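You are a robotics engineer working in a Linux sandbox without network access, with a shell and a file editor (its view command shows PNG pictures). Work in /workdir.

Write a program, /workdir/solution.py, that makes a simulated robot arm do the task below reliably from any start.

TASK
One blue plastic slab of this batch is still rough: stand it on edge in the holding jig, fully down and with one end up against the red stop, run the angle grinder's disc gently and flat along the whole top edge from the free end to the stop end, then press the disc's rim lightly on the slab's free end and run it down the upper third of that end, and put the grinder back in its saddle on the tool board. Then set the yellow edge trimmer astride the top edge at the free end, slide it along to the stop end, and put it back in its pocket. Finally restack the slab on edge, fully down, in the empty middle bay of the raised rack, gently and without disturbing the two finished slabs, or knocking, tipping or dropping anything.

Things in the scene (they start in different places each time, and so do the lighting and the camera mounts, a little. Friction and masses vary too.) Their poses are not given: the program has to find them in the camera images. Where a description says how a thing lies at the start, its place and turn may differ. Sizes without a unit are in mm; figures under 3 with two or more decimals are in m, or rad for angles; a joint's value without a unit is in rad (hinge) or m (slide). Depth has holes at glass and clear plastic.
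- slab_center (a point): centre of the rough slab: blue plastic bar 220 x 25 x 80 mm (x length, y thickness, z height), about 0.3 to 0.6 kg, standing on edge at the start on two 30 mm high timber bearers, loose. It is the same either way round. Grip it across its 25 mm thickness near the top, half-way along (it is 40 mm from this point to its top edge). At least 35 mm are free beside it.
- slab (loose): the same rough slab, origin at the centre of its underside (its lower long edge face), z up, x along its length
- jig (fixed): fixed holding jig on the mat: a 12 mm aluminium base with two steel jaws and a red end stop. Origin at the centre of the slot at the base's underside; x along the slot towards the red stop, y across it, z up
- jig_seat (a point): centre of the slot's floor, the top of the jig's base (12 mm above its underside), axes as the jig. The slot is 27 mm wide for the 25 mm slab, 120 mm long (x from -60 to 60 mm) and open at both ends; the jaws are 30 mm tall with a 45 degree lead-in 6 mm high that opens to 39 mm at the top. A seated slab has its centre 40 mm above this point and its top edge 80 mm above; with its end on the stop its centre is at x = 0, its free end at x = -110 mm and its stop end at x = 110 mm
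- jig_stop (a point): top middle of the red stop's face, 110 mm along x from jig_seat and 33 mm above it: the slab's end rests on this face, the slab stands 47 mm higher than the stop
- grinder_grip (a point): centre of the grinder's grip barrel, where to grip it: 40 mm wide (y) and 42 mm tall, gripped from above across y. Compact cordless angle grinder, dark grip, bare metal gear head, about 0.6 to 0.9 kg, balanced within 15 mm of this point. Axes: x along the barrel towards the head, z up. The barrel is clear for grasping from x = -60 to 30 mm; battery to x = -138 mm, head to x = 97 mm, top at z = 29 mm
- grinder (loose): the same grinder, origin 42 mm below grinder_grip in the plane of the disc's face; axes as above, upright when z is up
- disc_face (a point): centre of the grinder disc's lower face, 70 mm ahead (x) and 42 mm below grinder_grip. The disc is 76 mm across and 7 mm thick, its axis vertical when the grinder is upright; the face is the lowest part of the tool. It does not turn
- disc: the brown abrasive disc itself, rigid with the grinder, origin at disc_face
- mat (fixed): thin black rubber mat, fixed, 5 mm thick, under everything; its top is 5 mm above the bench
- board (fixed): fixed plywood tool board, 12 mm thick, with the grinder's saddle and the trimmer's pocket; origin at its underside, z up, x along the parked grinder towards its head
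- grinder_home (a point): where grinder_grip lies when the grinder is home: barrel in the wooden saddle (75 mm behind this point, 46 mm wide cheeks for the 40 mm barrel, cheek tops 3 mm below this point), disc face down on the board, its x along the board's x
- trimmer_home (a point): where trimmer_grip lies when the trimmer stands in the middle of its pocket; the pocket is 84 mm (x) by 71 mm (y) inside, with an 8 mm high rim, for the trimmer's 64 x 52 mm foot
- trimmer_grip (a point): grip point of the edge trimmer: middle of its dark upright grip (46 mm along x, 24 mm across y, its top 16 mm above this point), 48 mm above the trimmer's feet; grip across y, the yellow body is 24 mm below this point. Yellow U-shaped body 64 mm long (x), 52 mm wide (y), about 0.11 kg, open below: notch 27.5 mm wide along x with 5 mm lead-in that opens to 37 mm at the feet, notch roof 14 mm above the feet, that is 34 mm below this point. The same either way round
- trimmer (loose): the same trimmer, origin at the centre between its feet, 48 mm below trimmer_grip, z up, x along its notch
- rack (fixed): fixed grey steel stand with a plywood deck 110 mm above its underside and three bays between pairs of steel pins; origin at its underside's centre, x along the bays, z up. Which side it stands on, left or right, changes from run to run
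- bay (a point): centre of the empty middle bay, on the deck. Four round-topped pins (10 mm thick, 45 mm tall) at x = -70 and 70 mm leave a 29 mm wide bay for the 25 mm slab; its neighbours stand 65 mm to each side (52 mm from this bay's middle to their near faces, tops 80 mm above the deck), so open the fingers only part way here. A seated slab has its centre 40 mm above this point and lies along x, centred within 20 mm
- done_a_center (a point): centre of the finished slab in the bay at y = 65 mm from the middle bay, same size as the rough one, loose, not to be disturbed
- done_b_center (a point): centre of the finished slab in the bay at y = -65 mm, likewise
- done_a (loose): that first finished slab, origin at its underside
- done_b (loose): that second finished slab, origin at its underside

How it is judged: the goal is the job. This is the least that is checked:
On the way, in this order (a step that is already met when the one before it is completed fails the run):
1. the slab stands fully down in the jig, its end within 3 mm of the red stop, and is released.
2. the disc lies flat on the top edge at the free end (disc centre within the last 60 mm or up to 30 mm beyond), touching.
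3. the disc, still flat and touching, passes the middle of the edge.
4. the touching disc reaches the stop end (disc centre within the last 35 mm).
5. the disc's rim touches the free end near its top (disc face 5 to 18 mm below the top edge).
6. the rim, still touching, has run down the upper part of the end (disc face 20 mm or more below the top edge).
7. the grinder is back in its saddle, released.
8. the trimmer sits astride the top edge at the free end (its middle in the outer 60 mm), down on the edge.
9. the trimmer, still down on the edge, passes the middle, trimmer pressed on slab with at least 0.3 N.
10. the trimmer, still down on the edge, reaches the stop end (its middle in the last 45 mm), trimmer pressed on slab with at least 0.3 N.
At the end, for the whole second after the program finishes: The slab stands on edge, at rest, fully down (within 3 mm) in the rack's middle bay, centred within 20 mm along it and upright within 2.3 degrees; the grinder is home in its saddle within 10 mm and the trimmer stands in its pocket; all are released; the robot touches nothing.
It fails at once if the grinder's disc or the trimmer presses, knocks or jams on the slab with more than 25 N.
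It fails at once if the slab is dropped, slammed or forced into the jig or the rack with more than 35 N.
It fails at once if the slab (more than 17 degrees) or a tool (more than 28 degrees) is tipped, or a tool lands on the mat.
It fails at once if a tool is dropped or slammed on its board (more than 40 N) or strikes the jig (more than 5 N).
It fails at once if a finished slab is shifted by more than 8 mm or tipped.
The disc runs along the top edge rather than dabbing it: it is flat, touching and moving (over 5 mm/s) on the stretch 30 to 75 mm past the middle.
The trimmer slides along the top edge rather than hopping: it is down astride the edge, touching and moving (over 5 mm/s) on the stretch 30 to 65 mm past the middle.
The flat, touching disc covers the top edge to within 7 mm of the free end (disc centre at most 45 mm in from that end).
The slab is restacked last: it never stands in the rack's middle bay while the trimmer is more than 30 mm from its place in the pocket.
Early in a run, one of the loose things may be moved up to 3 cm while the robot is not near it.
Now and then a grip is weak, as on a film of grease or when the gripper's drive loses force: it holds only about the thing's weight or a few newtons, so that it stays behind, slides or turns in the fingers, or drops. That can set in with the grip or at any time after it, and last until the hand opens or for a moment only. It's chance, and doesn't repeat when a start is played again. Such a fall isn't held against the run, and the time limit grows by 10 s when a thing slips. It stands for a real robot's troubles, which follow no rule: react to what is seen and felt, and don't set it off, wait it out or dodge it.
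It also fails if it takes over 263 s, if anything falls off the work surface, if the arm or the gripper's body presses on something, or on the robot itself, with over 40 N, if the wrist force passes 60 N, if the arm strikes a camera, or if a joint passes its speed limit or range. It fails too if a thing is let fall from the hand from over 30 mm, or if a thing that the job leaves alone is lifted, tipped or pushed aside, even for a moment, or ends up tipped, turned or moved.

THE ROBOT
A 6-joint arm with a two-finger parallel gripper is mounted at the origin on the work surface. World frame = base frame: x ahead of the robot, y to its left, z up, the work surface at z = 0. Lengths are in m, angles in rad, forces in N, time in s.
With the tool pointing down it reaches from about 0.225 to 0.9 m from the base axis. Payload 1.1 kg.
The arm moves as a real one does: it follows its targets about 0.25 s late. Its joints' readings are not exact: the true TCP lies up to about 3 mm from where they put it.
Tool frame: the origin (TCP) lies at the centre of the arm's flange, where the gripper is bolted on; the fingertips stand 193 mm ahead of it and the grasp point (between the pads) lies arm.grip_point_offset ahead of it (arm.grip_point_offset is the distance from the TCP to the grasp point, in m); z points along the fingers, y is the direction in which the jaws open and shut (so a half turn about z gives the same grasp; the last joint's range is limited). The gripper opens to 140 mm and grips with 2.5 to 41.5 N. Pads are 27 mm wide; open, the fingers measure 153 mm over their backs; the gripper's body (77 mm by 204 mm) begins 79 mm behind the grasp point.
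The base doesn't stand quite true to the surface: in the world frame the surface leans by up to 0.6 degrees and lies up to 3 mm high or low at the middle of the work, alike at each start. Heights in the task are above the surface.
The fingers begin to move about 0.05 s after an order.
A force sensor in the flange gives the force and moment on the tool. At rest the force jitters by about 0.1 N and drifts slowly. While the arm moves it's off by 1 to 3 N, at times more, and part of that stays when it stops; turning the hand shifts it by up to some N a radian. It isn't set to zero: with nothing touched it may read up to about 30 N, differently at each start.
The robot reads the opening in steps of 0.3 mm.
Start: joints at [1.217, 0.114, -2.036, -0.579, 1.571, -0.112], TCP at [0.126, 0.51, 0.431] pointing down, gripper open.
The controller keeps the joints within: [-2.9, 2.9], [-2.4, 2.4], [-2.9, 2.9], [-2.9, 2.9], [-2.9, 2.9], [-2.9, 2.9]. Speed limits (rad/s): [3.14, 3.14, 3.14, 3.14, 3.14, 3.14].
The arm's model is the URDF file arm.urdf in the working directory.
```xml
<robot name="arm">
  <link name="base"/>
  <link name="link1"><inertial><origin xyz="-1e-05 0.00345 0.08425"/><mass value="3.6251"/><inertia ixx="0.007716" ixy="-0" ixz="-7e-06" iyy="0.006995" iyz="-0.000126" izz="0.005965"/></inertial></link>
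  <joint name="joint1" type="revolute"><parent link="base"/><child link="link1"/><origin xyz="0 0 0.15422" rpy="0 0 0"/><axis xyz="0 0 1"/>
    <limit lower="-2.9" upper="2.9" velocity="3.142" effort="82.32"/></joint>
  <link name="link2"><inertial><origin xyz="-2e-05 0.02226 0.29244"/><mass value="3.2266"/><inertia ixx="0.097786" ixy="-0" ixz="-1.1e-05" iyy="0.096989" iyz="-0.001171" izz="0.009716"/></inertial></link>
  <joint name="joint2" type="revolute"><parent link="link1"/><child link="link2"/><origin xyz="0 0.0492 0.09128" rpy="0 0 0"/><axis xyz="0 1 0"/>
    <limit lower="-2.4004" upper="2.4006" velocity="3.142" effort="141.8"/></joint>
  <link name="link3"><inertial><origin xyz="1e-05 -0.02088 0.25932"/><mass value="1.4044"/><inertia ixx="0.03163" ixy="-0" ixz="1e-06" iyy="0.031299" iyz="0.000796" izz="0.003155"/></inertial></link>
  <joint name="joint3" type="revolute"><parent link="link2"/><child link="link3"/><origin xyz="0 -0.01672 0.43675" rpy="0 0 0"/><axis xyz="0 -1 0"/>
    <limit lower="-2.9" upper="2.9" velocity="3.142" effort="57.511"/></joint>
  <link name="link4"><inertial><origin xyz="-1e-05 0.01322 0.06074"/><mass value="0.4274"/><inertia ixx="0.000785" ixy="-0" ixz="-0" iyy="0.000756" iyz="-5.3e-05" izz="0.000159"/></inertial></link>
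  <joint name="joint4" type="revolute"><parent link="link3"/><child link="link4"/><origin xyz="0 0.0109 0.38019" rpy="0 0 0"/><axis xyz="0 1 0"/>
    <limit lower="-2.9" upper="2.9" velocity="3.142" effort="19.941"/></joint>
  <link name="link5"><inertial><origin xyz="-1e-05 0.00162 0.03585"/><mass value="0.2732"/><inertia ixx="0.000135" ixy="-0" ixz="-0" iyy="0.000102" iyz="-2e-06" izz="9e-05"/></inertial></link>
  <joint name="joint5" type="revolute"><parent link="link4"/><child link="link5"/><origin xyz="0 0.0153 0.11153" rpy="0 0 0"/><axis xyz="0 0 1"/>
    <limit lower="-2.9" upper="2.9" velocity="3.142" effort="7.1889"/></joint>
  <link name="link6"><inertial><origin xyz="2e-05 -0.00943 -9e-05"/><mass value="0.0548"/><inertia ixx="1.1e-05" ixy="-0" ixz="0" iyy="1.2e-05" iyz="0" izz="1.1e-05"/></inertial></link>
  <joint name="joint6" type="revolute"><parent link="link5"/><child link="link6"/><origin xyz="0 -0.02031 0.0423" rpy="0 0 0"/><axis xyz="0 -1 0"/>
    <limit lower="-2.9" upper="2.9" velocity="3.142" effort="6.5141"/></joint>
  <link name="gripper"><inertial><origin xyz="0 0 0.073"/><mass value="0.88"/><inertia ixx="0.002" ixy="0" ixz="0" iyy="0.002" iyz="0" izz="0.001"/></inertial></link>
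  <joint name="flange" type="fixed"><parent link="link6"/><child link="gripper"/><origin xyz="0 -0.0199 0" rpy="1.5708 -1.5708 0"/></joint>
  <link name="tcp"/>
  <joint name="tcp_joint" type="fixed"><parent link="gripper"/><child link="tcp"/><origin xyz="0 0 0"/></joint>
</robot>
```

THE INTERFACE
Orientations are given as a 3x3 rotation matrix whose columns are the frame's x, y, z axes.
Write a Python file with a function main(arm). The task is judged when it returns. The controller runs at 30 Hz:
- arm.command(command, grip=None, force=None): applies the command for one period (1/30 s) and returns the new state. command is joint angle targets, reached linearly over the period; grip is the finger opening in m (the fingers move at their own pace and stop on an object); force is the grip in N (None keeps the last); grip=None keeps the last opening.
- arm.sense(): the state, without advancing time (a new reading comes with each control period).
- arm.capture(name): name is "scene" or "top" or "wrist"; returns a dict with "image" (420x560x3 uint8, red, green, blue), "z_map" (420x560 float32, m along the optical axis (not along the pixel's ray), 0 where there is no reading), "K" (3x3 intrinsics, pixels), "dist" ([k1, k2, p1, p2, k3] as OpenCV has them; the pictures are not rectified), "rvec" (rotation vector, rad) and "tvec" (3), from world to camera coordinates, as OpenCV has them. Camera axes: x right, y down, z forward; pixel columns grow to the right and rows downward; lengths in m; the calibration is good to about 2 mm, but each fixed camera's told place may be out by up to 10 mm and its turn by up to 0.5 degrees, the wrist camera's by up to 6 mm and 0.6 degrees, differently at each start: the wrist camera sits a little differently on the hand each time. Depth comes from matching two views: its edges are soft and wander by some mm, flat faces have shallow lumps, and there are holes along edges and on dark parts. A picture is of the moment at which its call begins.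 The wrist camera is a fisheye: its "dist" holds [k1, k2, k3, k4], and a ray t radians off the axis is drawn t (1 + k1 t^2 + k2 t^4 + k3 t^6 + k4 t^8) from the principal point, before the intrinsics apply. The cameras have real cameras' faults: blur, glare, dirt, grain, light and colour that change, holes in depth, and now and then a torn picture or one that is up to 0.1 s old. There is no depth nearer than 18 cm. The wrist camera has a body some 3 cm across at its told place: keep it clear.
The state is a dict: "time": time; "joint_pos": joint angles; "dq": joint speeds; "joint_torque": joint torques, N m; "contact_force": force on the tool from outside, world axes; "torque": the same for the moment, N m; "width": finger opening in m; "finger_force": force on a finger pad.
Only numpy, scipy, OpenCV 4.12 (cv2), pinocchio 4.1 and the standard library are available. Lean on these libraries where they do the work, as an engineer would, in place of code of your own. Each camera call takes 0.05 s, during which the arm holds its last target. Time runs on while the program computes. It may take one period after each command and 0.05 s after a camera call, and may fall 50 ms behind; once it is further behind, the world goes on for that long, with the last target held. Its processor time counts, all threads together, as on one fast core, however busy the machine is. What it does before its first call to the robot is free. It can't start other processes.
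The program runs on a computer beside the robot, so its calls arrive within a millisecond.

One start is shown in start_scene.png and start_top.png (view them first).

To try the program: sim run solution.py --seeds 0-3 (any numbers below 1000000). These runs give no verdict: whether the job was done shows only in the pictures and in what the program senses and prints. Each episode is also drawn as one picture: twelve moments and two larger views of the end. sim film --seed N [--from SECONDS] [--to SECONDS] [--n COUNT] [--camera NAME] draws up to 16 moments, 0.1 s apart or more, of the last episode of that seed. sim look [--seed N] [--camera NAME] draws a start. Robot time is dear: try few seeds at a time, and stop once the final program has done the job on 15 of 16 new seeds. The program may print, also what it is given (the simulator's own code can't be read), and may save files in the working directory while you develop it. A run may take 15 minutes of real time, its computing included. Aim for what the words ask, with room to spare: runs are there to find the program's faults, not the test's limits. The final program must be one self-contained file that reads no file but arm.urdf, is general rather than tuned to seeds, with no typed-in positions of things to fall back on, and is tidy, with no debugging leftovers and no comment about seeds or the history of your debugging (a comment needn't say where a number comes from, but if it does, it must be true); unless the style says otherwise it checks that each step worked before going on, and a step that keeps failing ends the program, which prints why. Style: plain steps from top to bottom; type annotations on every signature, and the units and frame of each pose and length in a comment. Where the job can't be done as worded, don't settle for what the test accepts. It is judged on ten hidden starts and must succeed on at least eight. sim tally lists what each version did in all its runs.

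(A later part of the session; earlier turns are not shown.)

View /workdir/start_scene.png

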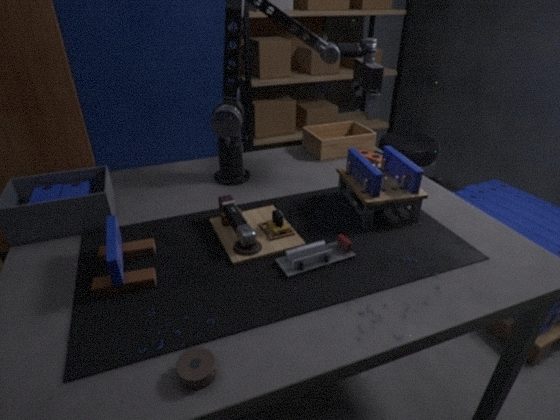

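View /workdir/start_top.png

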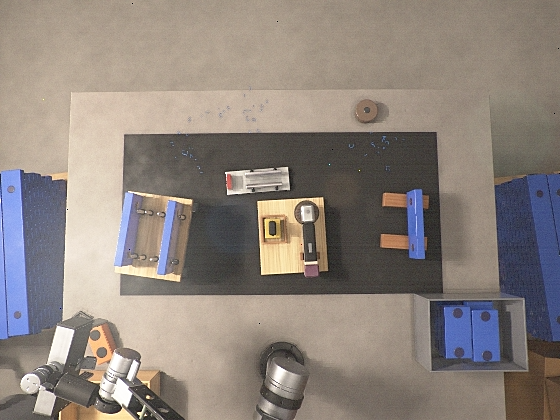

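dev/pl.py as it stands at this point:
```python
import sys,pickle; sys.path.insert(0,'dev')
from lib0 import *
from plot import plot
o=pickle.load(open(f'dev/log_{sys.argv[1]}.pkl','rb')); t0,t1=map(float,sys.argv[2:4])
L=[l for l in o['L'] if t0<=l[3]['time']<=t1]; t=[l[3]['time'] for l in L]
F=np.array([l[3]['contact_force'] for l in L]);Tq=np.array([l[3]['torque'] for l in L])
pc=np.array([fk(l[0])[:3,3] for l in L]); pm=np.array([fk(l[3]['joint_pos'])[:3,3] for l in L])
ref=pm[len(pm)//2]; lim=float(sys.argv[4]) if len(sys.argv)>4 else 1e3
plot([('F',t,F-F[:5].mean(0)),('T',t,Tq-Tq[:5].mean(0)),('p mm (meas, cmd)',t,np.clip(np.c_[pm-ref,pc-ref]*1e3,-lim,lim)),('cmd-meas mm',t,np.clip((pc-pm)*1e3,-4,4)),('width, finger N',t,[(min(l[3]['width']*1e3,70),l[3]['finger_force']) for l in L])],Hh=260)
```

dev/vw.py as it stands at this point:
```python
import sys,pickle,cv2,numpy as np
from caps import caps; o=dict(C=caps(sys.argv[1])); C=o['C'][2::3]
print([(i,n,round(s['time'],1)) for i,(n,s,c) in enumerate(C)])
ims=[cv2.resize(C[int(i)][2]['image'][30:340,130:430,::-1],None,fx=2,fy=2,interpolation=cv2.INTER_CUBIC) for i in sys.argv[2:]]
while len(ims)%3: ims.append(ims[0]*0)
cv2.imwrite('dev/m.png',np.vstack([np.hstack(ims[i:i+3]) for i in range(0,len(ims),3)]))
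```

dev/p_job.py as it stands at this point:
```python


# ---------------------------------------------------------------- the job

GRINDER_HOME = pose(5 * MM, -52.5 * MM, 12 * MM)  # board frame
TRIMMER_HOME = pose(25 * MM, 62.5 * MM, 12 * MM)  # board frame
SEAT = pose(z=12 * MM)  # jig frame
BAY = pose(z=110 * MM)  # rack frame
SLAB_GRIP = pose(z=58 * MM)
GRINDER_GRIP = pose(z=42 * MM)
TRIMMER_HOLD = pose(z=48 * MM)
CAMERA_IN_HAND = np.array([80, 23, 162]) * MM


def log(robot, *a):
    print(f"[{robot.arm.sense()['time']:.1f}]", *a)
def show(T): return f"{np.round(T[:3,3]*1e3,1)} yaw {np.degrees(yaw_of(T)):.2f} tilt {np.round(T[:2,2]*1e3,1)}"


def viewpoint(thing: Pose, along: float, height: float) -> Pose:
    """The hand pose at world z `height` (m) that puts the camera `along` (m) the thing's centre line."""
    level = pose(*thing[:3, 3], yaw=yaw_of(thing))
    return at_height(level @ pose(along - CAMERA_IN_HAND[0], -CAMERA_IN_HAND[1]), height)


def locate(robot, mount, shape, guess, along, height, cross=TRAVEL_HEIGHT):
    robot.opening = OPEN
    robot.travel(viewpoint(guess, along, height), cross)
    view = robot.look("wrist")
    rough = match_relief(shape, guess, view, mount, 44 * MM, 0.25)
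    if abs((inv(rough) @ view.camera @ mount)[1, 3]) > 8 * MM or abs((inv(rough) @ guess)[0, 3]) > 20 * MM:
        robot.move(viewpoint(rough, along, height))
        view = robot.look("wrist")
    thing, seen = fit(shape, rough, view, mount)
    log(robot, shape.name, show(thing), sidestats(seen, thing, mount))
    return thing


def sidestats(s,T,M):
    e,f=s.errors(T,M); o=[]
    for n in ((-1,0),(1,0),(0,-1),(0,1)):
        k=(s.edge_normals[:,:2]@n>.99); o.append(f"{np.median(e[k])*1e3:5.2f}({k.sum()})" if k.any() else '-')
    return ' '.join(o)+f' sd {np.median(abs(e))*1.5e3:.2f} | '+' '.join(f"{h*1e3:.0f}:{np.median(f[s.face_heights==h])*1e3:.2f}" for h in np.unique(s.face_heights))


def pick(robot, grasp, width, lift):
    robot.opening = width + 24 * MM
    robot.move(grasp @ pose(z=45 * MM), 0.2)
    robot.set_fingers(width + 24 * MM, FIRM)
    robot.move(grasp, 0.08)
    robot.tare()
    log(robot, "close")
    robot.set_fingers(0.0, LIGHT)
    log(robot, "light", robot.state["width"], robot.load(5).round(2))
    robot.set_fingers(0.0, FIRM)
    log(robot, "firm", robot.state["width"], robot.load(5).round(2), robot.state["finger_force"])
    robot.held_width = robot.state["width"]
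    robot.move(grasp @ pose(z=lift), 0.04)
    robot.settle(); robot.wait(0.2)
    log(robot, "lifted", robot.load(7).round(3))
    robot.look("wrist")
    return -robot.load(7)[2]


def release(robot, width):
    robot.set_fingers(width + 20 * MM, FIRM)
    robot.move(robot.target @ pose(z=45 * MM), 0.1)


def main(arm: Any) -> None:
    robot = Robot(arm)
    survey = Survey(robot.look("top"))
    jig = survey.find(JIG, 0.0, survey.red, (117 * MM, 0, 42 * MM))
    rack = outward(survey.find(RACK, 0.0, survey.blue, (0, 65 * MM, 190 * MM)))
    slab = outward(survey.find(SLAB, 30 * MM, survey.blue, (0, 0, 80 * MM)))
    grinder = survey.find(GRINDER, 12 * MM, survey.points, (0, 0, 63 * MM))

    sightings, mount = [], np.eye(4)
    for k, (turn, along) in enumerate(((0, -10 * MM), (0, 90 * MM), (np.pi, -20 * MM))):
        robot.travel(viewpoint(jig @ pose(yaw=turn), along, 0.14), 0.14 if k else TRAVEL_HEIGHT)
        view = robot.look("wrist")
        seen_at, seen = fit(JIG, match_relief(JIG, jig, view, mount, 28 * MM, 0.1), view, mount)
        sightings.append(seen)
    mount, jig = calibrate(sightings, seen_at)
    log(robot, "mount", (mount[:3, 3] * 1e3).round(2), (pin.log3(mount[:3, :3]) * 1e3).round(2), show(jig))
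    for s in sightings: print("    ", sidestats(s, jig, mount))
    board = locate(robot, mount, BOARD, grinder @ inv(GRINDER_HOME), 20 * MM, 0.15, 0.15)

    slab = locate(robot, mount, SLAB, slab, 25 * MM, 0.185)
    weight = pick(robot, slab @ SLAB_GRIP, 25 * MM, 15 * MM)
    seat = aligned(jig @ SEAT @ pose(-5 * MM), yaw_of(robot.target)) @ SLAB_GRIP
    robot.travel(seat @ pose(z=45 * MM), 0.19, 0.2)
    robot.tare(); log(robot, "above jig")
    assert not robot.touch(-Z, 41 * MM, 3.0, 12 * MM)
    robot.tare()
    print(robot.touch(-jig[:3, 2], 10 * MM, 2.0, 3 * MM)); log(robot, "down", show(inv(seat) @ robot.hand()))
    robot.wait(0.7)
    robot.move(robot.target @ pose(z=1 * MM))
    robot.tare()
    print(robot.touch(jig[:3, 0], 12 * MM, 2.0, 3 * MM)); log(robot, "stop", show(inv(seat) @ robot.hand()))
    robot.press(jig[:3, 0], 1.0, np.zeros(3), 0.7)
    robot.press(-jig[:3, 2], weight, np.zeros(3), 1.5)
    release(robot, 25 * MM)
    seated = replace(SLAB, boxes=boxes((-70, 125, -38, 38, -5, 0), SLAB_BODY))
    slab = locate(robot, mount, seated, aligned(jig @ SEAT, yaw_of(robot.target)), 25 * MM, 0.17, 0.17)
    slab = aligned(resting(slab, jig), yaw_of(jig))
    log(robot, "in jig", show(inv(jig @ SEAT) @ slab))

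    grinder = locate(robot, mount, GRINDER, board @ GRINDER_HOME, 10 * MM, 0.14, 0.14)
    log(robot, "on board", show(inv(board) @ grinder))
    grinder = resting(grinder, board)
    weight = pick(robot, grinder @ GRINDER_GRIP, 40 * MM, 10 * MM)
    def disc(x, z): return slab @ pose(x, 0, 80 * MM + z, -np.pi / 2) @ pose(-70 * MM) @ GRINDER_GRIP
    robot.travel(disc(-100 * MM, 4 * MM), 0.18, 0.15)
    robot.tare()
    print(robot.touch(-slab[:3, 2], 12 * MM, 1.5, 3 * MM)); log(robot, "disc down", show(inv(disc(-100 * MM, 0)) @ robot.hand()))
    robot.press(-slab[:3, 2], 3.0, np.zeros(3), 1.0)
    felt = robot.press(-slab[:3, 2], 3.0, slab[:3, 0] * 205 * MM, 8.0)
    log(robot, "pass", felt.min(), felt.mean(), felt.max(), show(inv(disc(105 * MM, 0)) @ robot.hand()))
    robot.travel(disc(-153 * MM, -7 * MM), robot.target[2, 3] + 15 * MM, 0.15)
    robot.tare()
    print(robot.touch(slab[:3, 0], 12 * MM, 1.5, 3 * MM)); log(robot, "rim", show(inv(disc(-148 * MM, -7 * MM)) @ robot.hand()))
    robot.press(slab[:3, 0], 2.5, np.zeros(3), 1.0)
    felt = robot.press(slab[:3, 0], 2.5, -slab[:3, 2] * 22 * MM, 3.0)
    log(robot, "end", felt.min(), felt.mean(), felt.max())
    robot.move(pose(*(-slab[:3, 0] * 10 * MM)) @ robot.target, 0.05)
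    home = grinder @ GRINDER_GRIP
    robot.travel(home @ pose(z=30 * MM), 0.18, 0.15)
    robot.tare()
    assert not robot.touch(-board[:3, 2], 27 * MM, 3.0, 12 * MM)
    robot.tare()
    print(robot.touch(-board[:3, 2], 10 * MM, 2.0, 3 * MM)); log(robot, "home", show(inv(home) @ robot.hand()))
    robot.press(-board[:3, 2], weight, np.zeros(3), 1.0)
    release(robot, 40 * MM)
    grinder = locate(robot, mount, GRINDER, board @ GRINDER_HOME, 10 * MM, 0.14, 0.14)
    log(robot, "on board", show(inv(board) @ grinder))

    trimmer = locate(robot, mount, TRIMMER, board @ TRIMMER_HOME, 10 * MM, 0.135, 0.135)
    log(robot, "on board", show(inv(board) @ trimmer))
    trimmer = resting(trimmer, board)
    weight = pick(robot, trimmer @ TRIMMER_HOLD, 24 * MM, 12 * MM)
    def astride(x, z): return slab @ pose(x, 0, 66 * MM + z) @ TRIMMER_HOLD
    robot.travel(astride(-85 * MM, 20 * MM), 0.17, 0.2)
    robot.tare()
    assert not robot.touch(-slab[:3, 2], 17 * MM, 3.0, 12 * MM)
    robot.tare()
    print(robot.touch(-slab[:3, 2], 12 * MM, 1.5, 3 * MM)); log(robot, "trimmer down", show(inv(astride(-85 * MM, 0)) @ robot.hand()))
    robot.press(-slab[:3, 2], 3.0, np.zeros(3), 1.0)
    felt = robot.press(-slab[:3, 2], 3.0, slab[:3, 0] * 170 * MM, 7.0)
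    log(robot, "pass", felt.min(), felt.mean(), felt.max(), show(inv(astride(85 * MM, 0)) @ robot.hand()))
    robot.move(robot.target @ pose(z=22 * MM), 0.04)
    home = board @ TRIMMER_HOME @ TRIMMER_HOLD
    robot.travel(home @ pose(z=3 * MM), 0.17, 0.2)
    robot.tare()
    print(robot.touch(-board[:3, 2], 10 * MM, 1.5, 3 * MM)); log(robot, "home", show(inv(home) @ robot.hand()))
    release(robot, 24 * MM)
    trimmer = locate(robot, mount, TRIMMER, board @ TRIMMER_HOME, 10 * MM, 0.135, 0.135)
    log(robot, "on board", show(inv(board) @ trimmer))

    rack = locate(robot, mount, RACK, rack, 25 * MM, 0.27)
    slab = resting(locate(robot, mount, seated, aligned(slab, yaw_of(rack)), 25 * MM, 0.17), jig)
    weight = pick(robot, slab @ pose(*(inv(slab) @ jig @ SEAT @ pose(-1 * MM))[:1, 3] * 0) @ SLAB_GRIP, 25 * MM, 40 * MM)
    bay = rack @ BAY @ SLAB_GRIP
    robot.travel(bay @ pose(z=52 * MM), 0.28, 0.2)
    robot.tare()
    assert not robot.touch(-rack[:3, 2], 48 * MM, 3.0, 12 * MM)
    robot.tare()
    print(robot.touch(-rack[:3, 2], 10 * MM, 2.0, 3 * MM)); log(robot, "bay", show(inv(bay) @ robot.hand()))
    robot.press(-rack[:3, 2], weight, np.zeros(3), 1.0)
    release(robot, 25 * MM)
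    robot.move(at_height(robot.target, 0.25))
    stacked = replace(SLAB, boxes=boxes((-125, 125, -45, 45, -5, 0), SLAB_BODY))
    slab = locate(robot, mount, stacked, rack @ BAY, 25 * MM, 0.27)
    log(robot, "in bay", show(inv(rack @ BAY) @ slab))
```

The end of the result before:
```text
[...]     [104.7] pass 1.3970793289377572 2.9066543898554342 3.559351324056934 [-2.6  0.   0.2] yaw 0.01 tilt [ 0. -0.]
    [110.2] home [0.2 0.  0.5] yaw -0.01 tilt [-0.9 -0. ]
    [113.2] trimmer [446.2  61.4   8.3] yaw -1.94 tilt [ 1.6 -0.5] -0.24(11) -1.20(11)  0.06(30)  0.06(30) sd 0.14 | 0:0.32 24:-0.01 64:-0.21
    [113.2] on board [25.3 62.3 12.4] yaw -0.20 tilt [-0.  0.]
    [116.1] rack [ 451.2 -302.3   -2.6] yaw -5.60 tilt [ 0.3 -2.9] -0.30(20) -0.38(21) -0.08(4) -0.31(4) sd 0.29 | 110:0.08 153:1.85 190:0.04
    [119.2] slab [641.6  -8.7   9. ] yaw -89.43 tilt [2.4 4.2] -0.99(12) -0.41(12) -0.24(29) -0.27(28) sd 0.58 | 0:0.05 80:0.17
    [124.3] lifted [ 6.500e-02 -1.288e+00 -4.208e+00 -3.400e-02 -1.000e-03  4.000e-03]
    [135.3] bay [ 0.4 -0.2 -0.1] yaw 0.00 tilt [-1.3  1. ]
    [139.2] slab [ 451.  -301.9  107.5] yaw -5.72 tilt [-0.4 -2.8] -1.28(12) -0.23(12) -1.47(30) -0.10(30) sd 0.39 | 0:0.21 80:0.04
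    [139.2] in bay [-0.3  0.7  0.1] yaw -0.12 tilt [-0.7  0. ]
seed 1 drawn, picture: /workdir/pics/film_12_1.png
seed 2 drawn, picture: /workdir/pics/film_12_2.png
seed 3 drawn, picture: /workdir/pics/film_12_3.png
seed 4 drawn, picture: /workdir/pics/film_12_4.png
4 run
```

```bash
cd /workdir; python dev/pl.py 60_540 20 24.7 40; cp dev/m.png dev/m2.png; sim film --seed 2 --from 21 --to 24.7 --n 8 --camera wrist; python dev/a5.py 217_1464 7 "[4.16,-2.79,-.64,2.26,2.14,2.4]" "replace(SLAB, boxes=boxes((-70, 125, -38, 38, -5, 0), SLAB_BODY))" "pose(.69,.1,.016,1.708)"
```

View /workdir/dev/m2.png

View /workdir/dev/m.png

```text
picture: /workdir/pics/part_1_2.png
Traceback (most recent call last):
  File "/workdir/dev/a5.py", line 5, in <module>
    T=match_relief(sh,G,v,M,.044,.25); print(show(T)); ims=[]
  File "<string>", line 236, in match_relief
a2.Failed: the slab is not where it was expected
```

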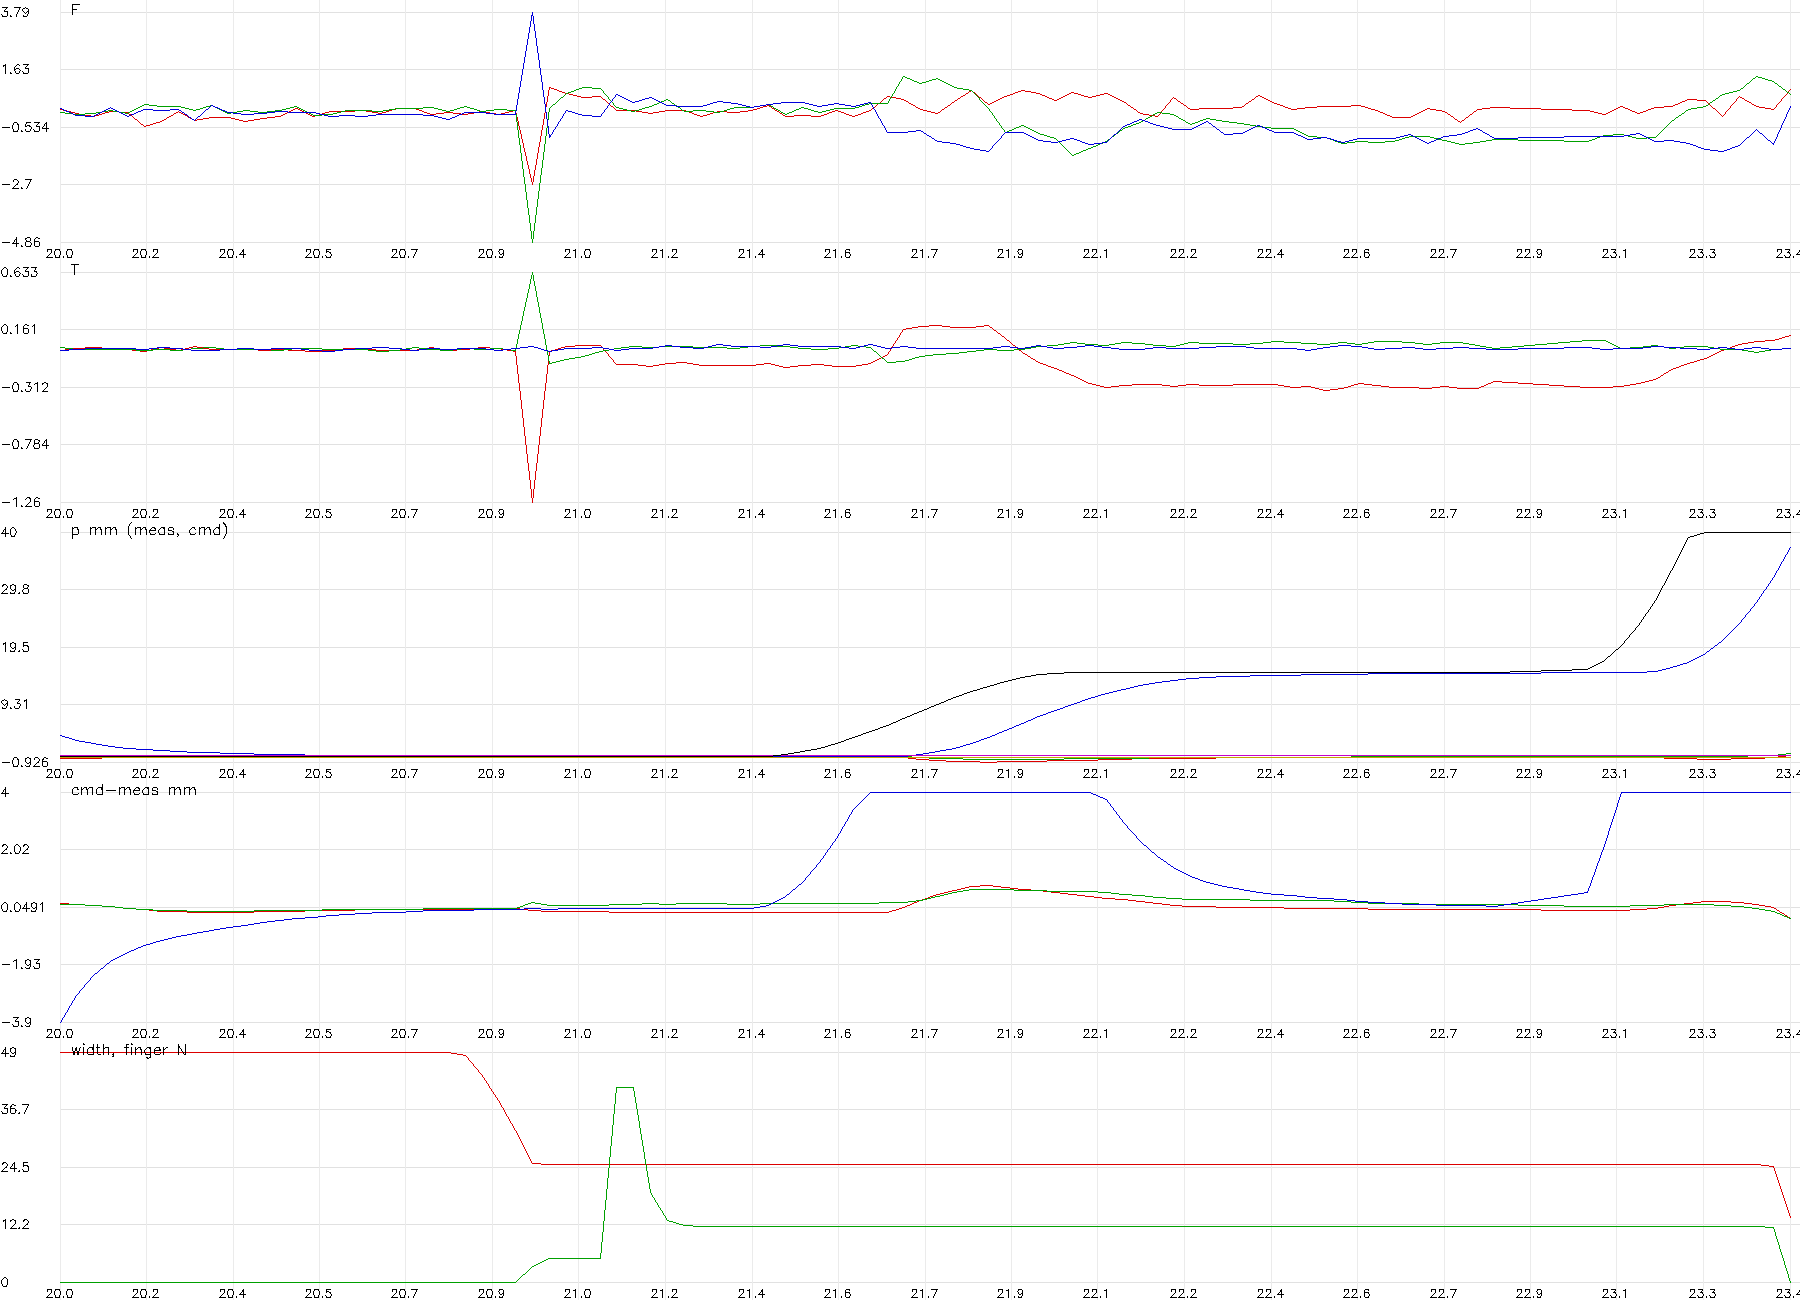

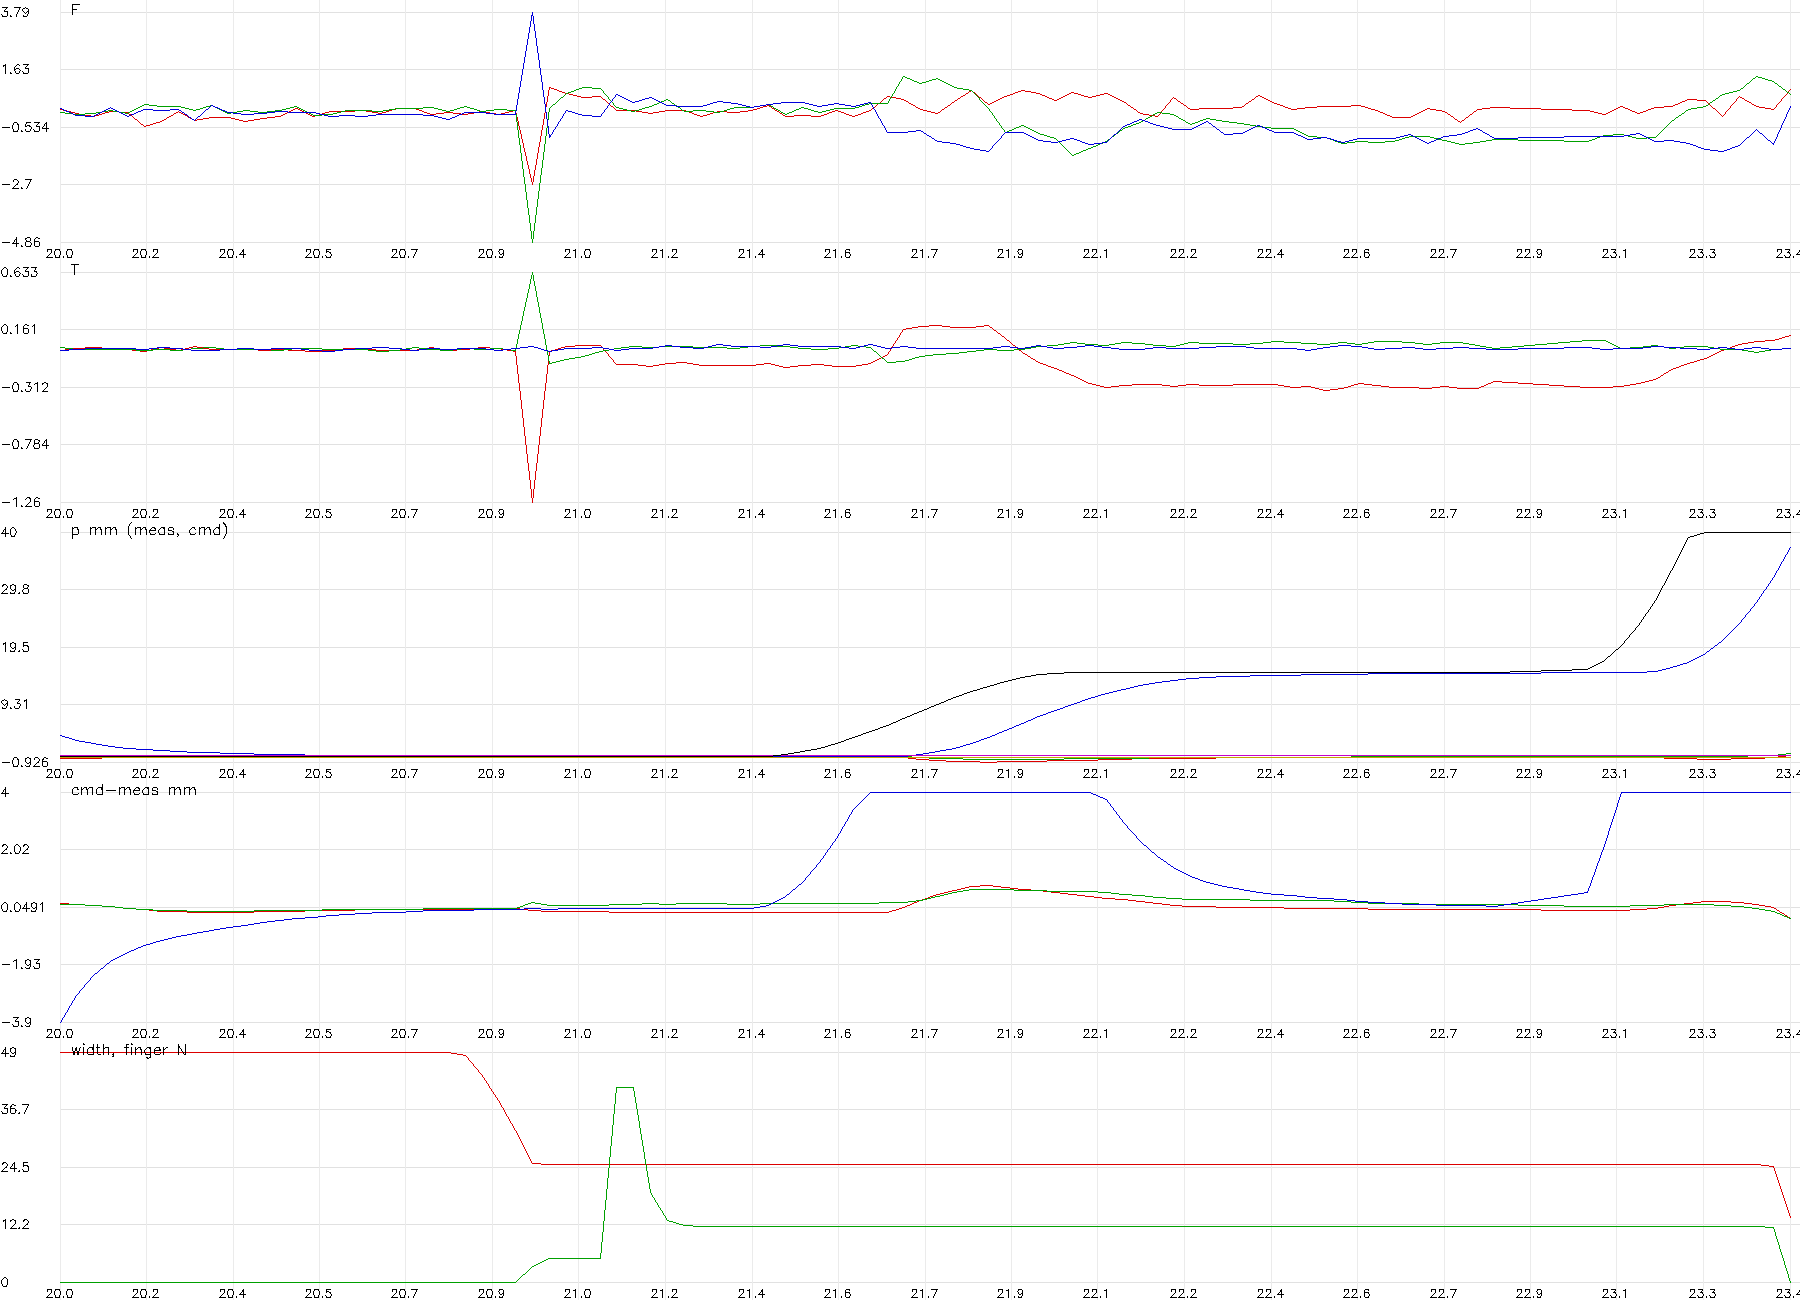

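```bash
cd /workdir; python dev/vw.py 217_1464 6 10 14 7 8 18; cp dev/m.png dev/m2.png; python dev/vw.py 721_13 6 9 12 7 5 15 >/dev/null
```

```text
[(0, 'top', 0.3), (1, 'wrist', 5.1), (2, 'wrist', 6.8), (3, 'wrist', 10.4), (4, 'wrist', 12.7), (5, 'wrist', 13.8), (6, 'wrist', 17.0), (7, 'wrist', 18.1), (8, 'wrist', 23.0), (9, 'wrist', 41.9), (10, 'wrist', 44.4), (11, 'wrist', 49.3), (12, 'wrist', 85.7), (13, 'wrist', 87.4), (14, 'wrist', 92.2), (15, 'wrist', 115.7), (16, 'wrist', 118.4), (17, 'wrist', 121.2), (18, 'wrist', 126.7), (19, 'wrist', 141.3)]
```

```bash
cd /workdir; python dev/vw.py 217_1464 8 11 14 7 9 18 >/dev/null
```

View /workdir/dev/m.png

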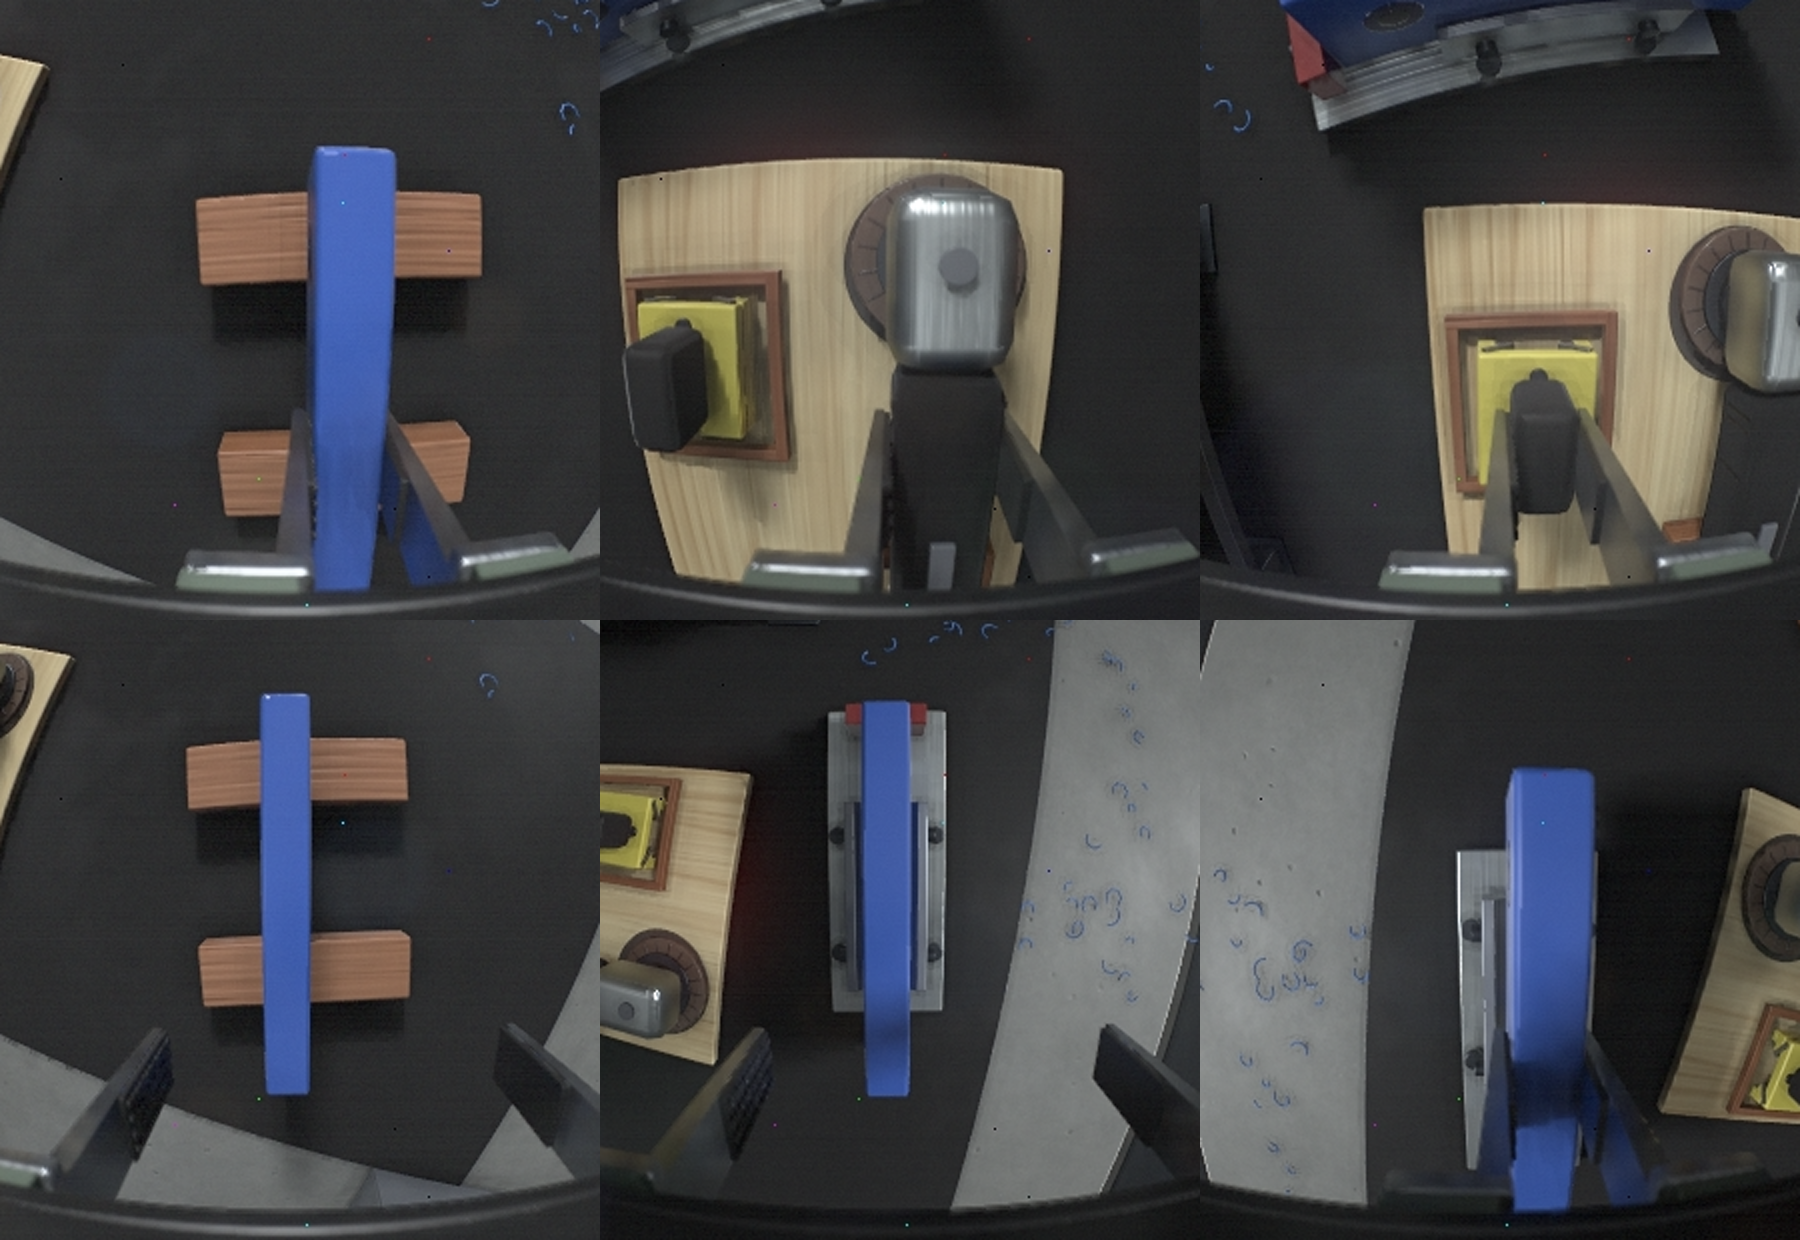

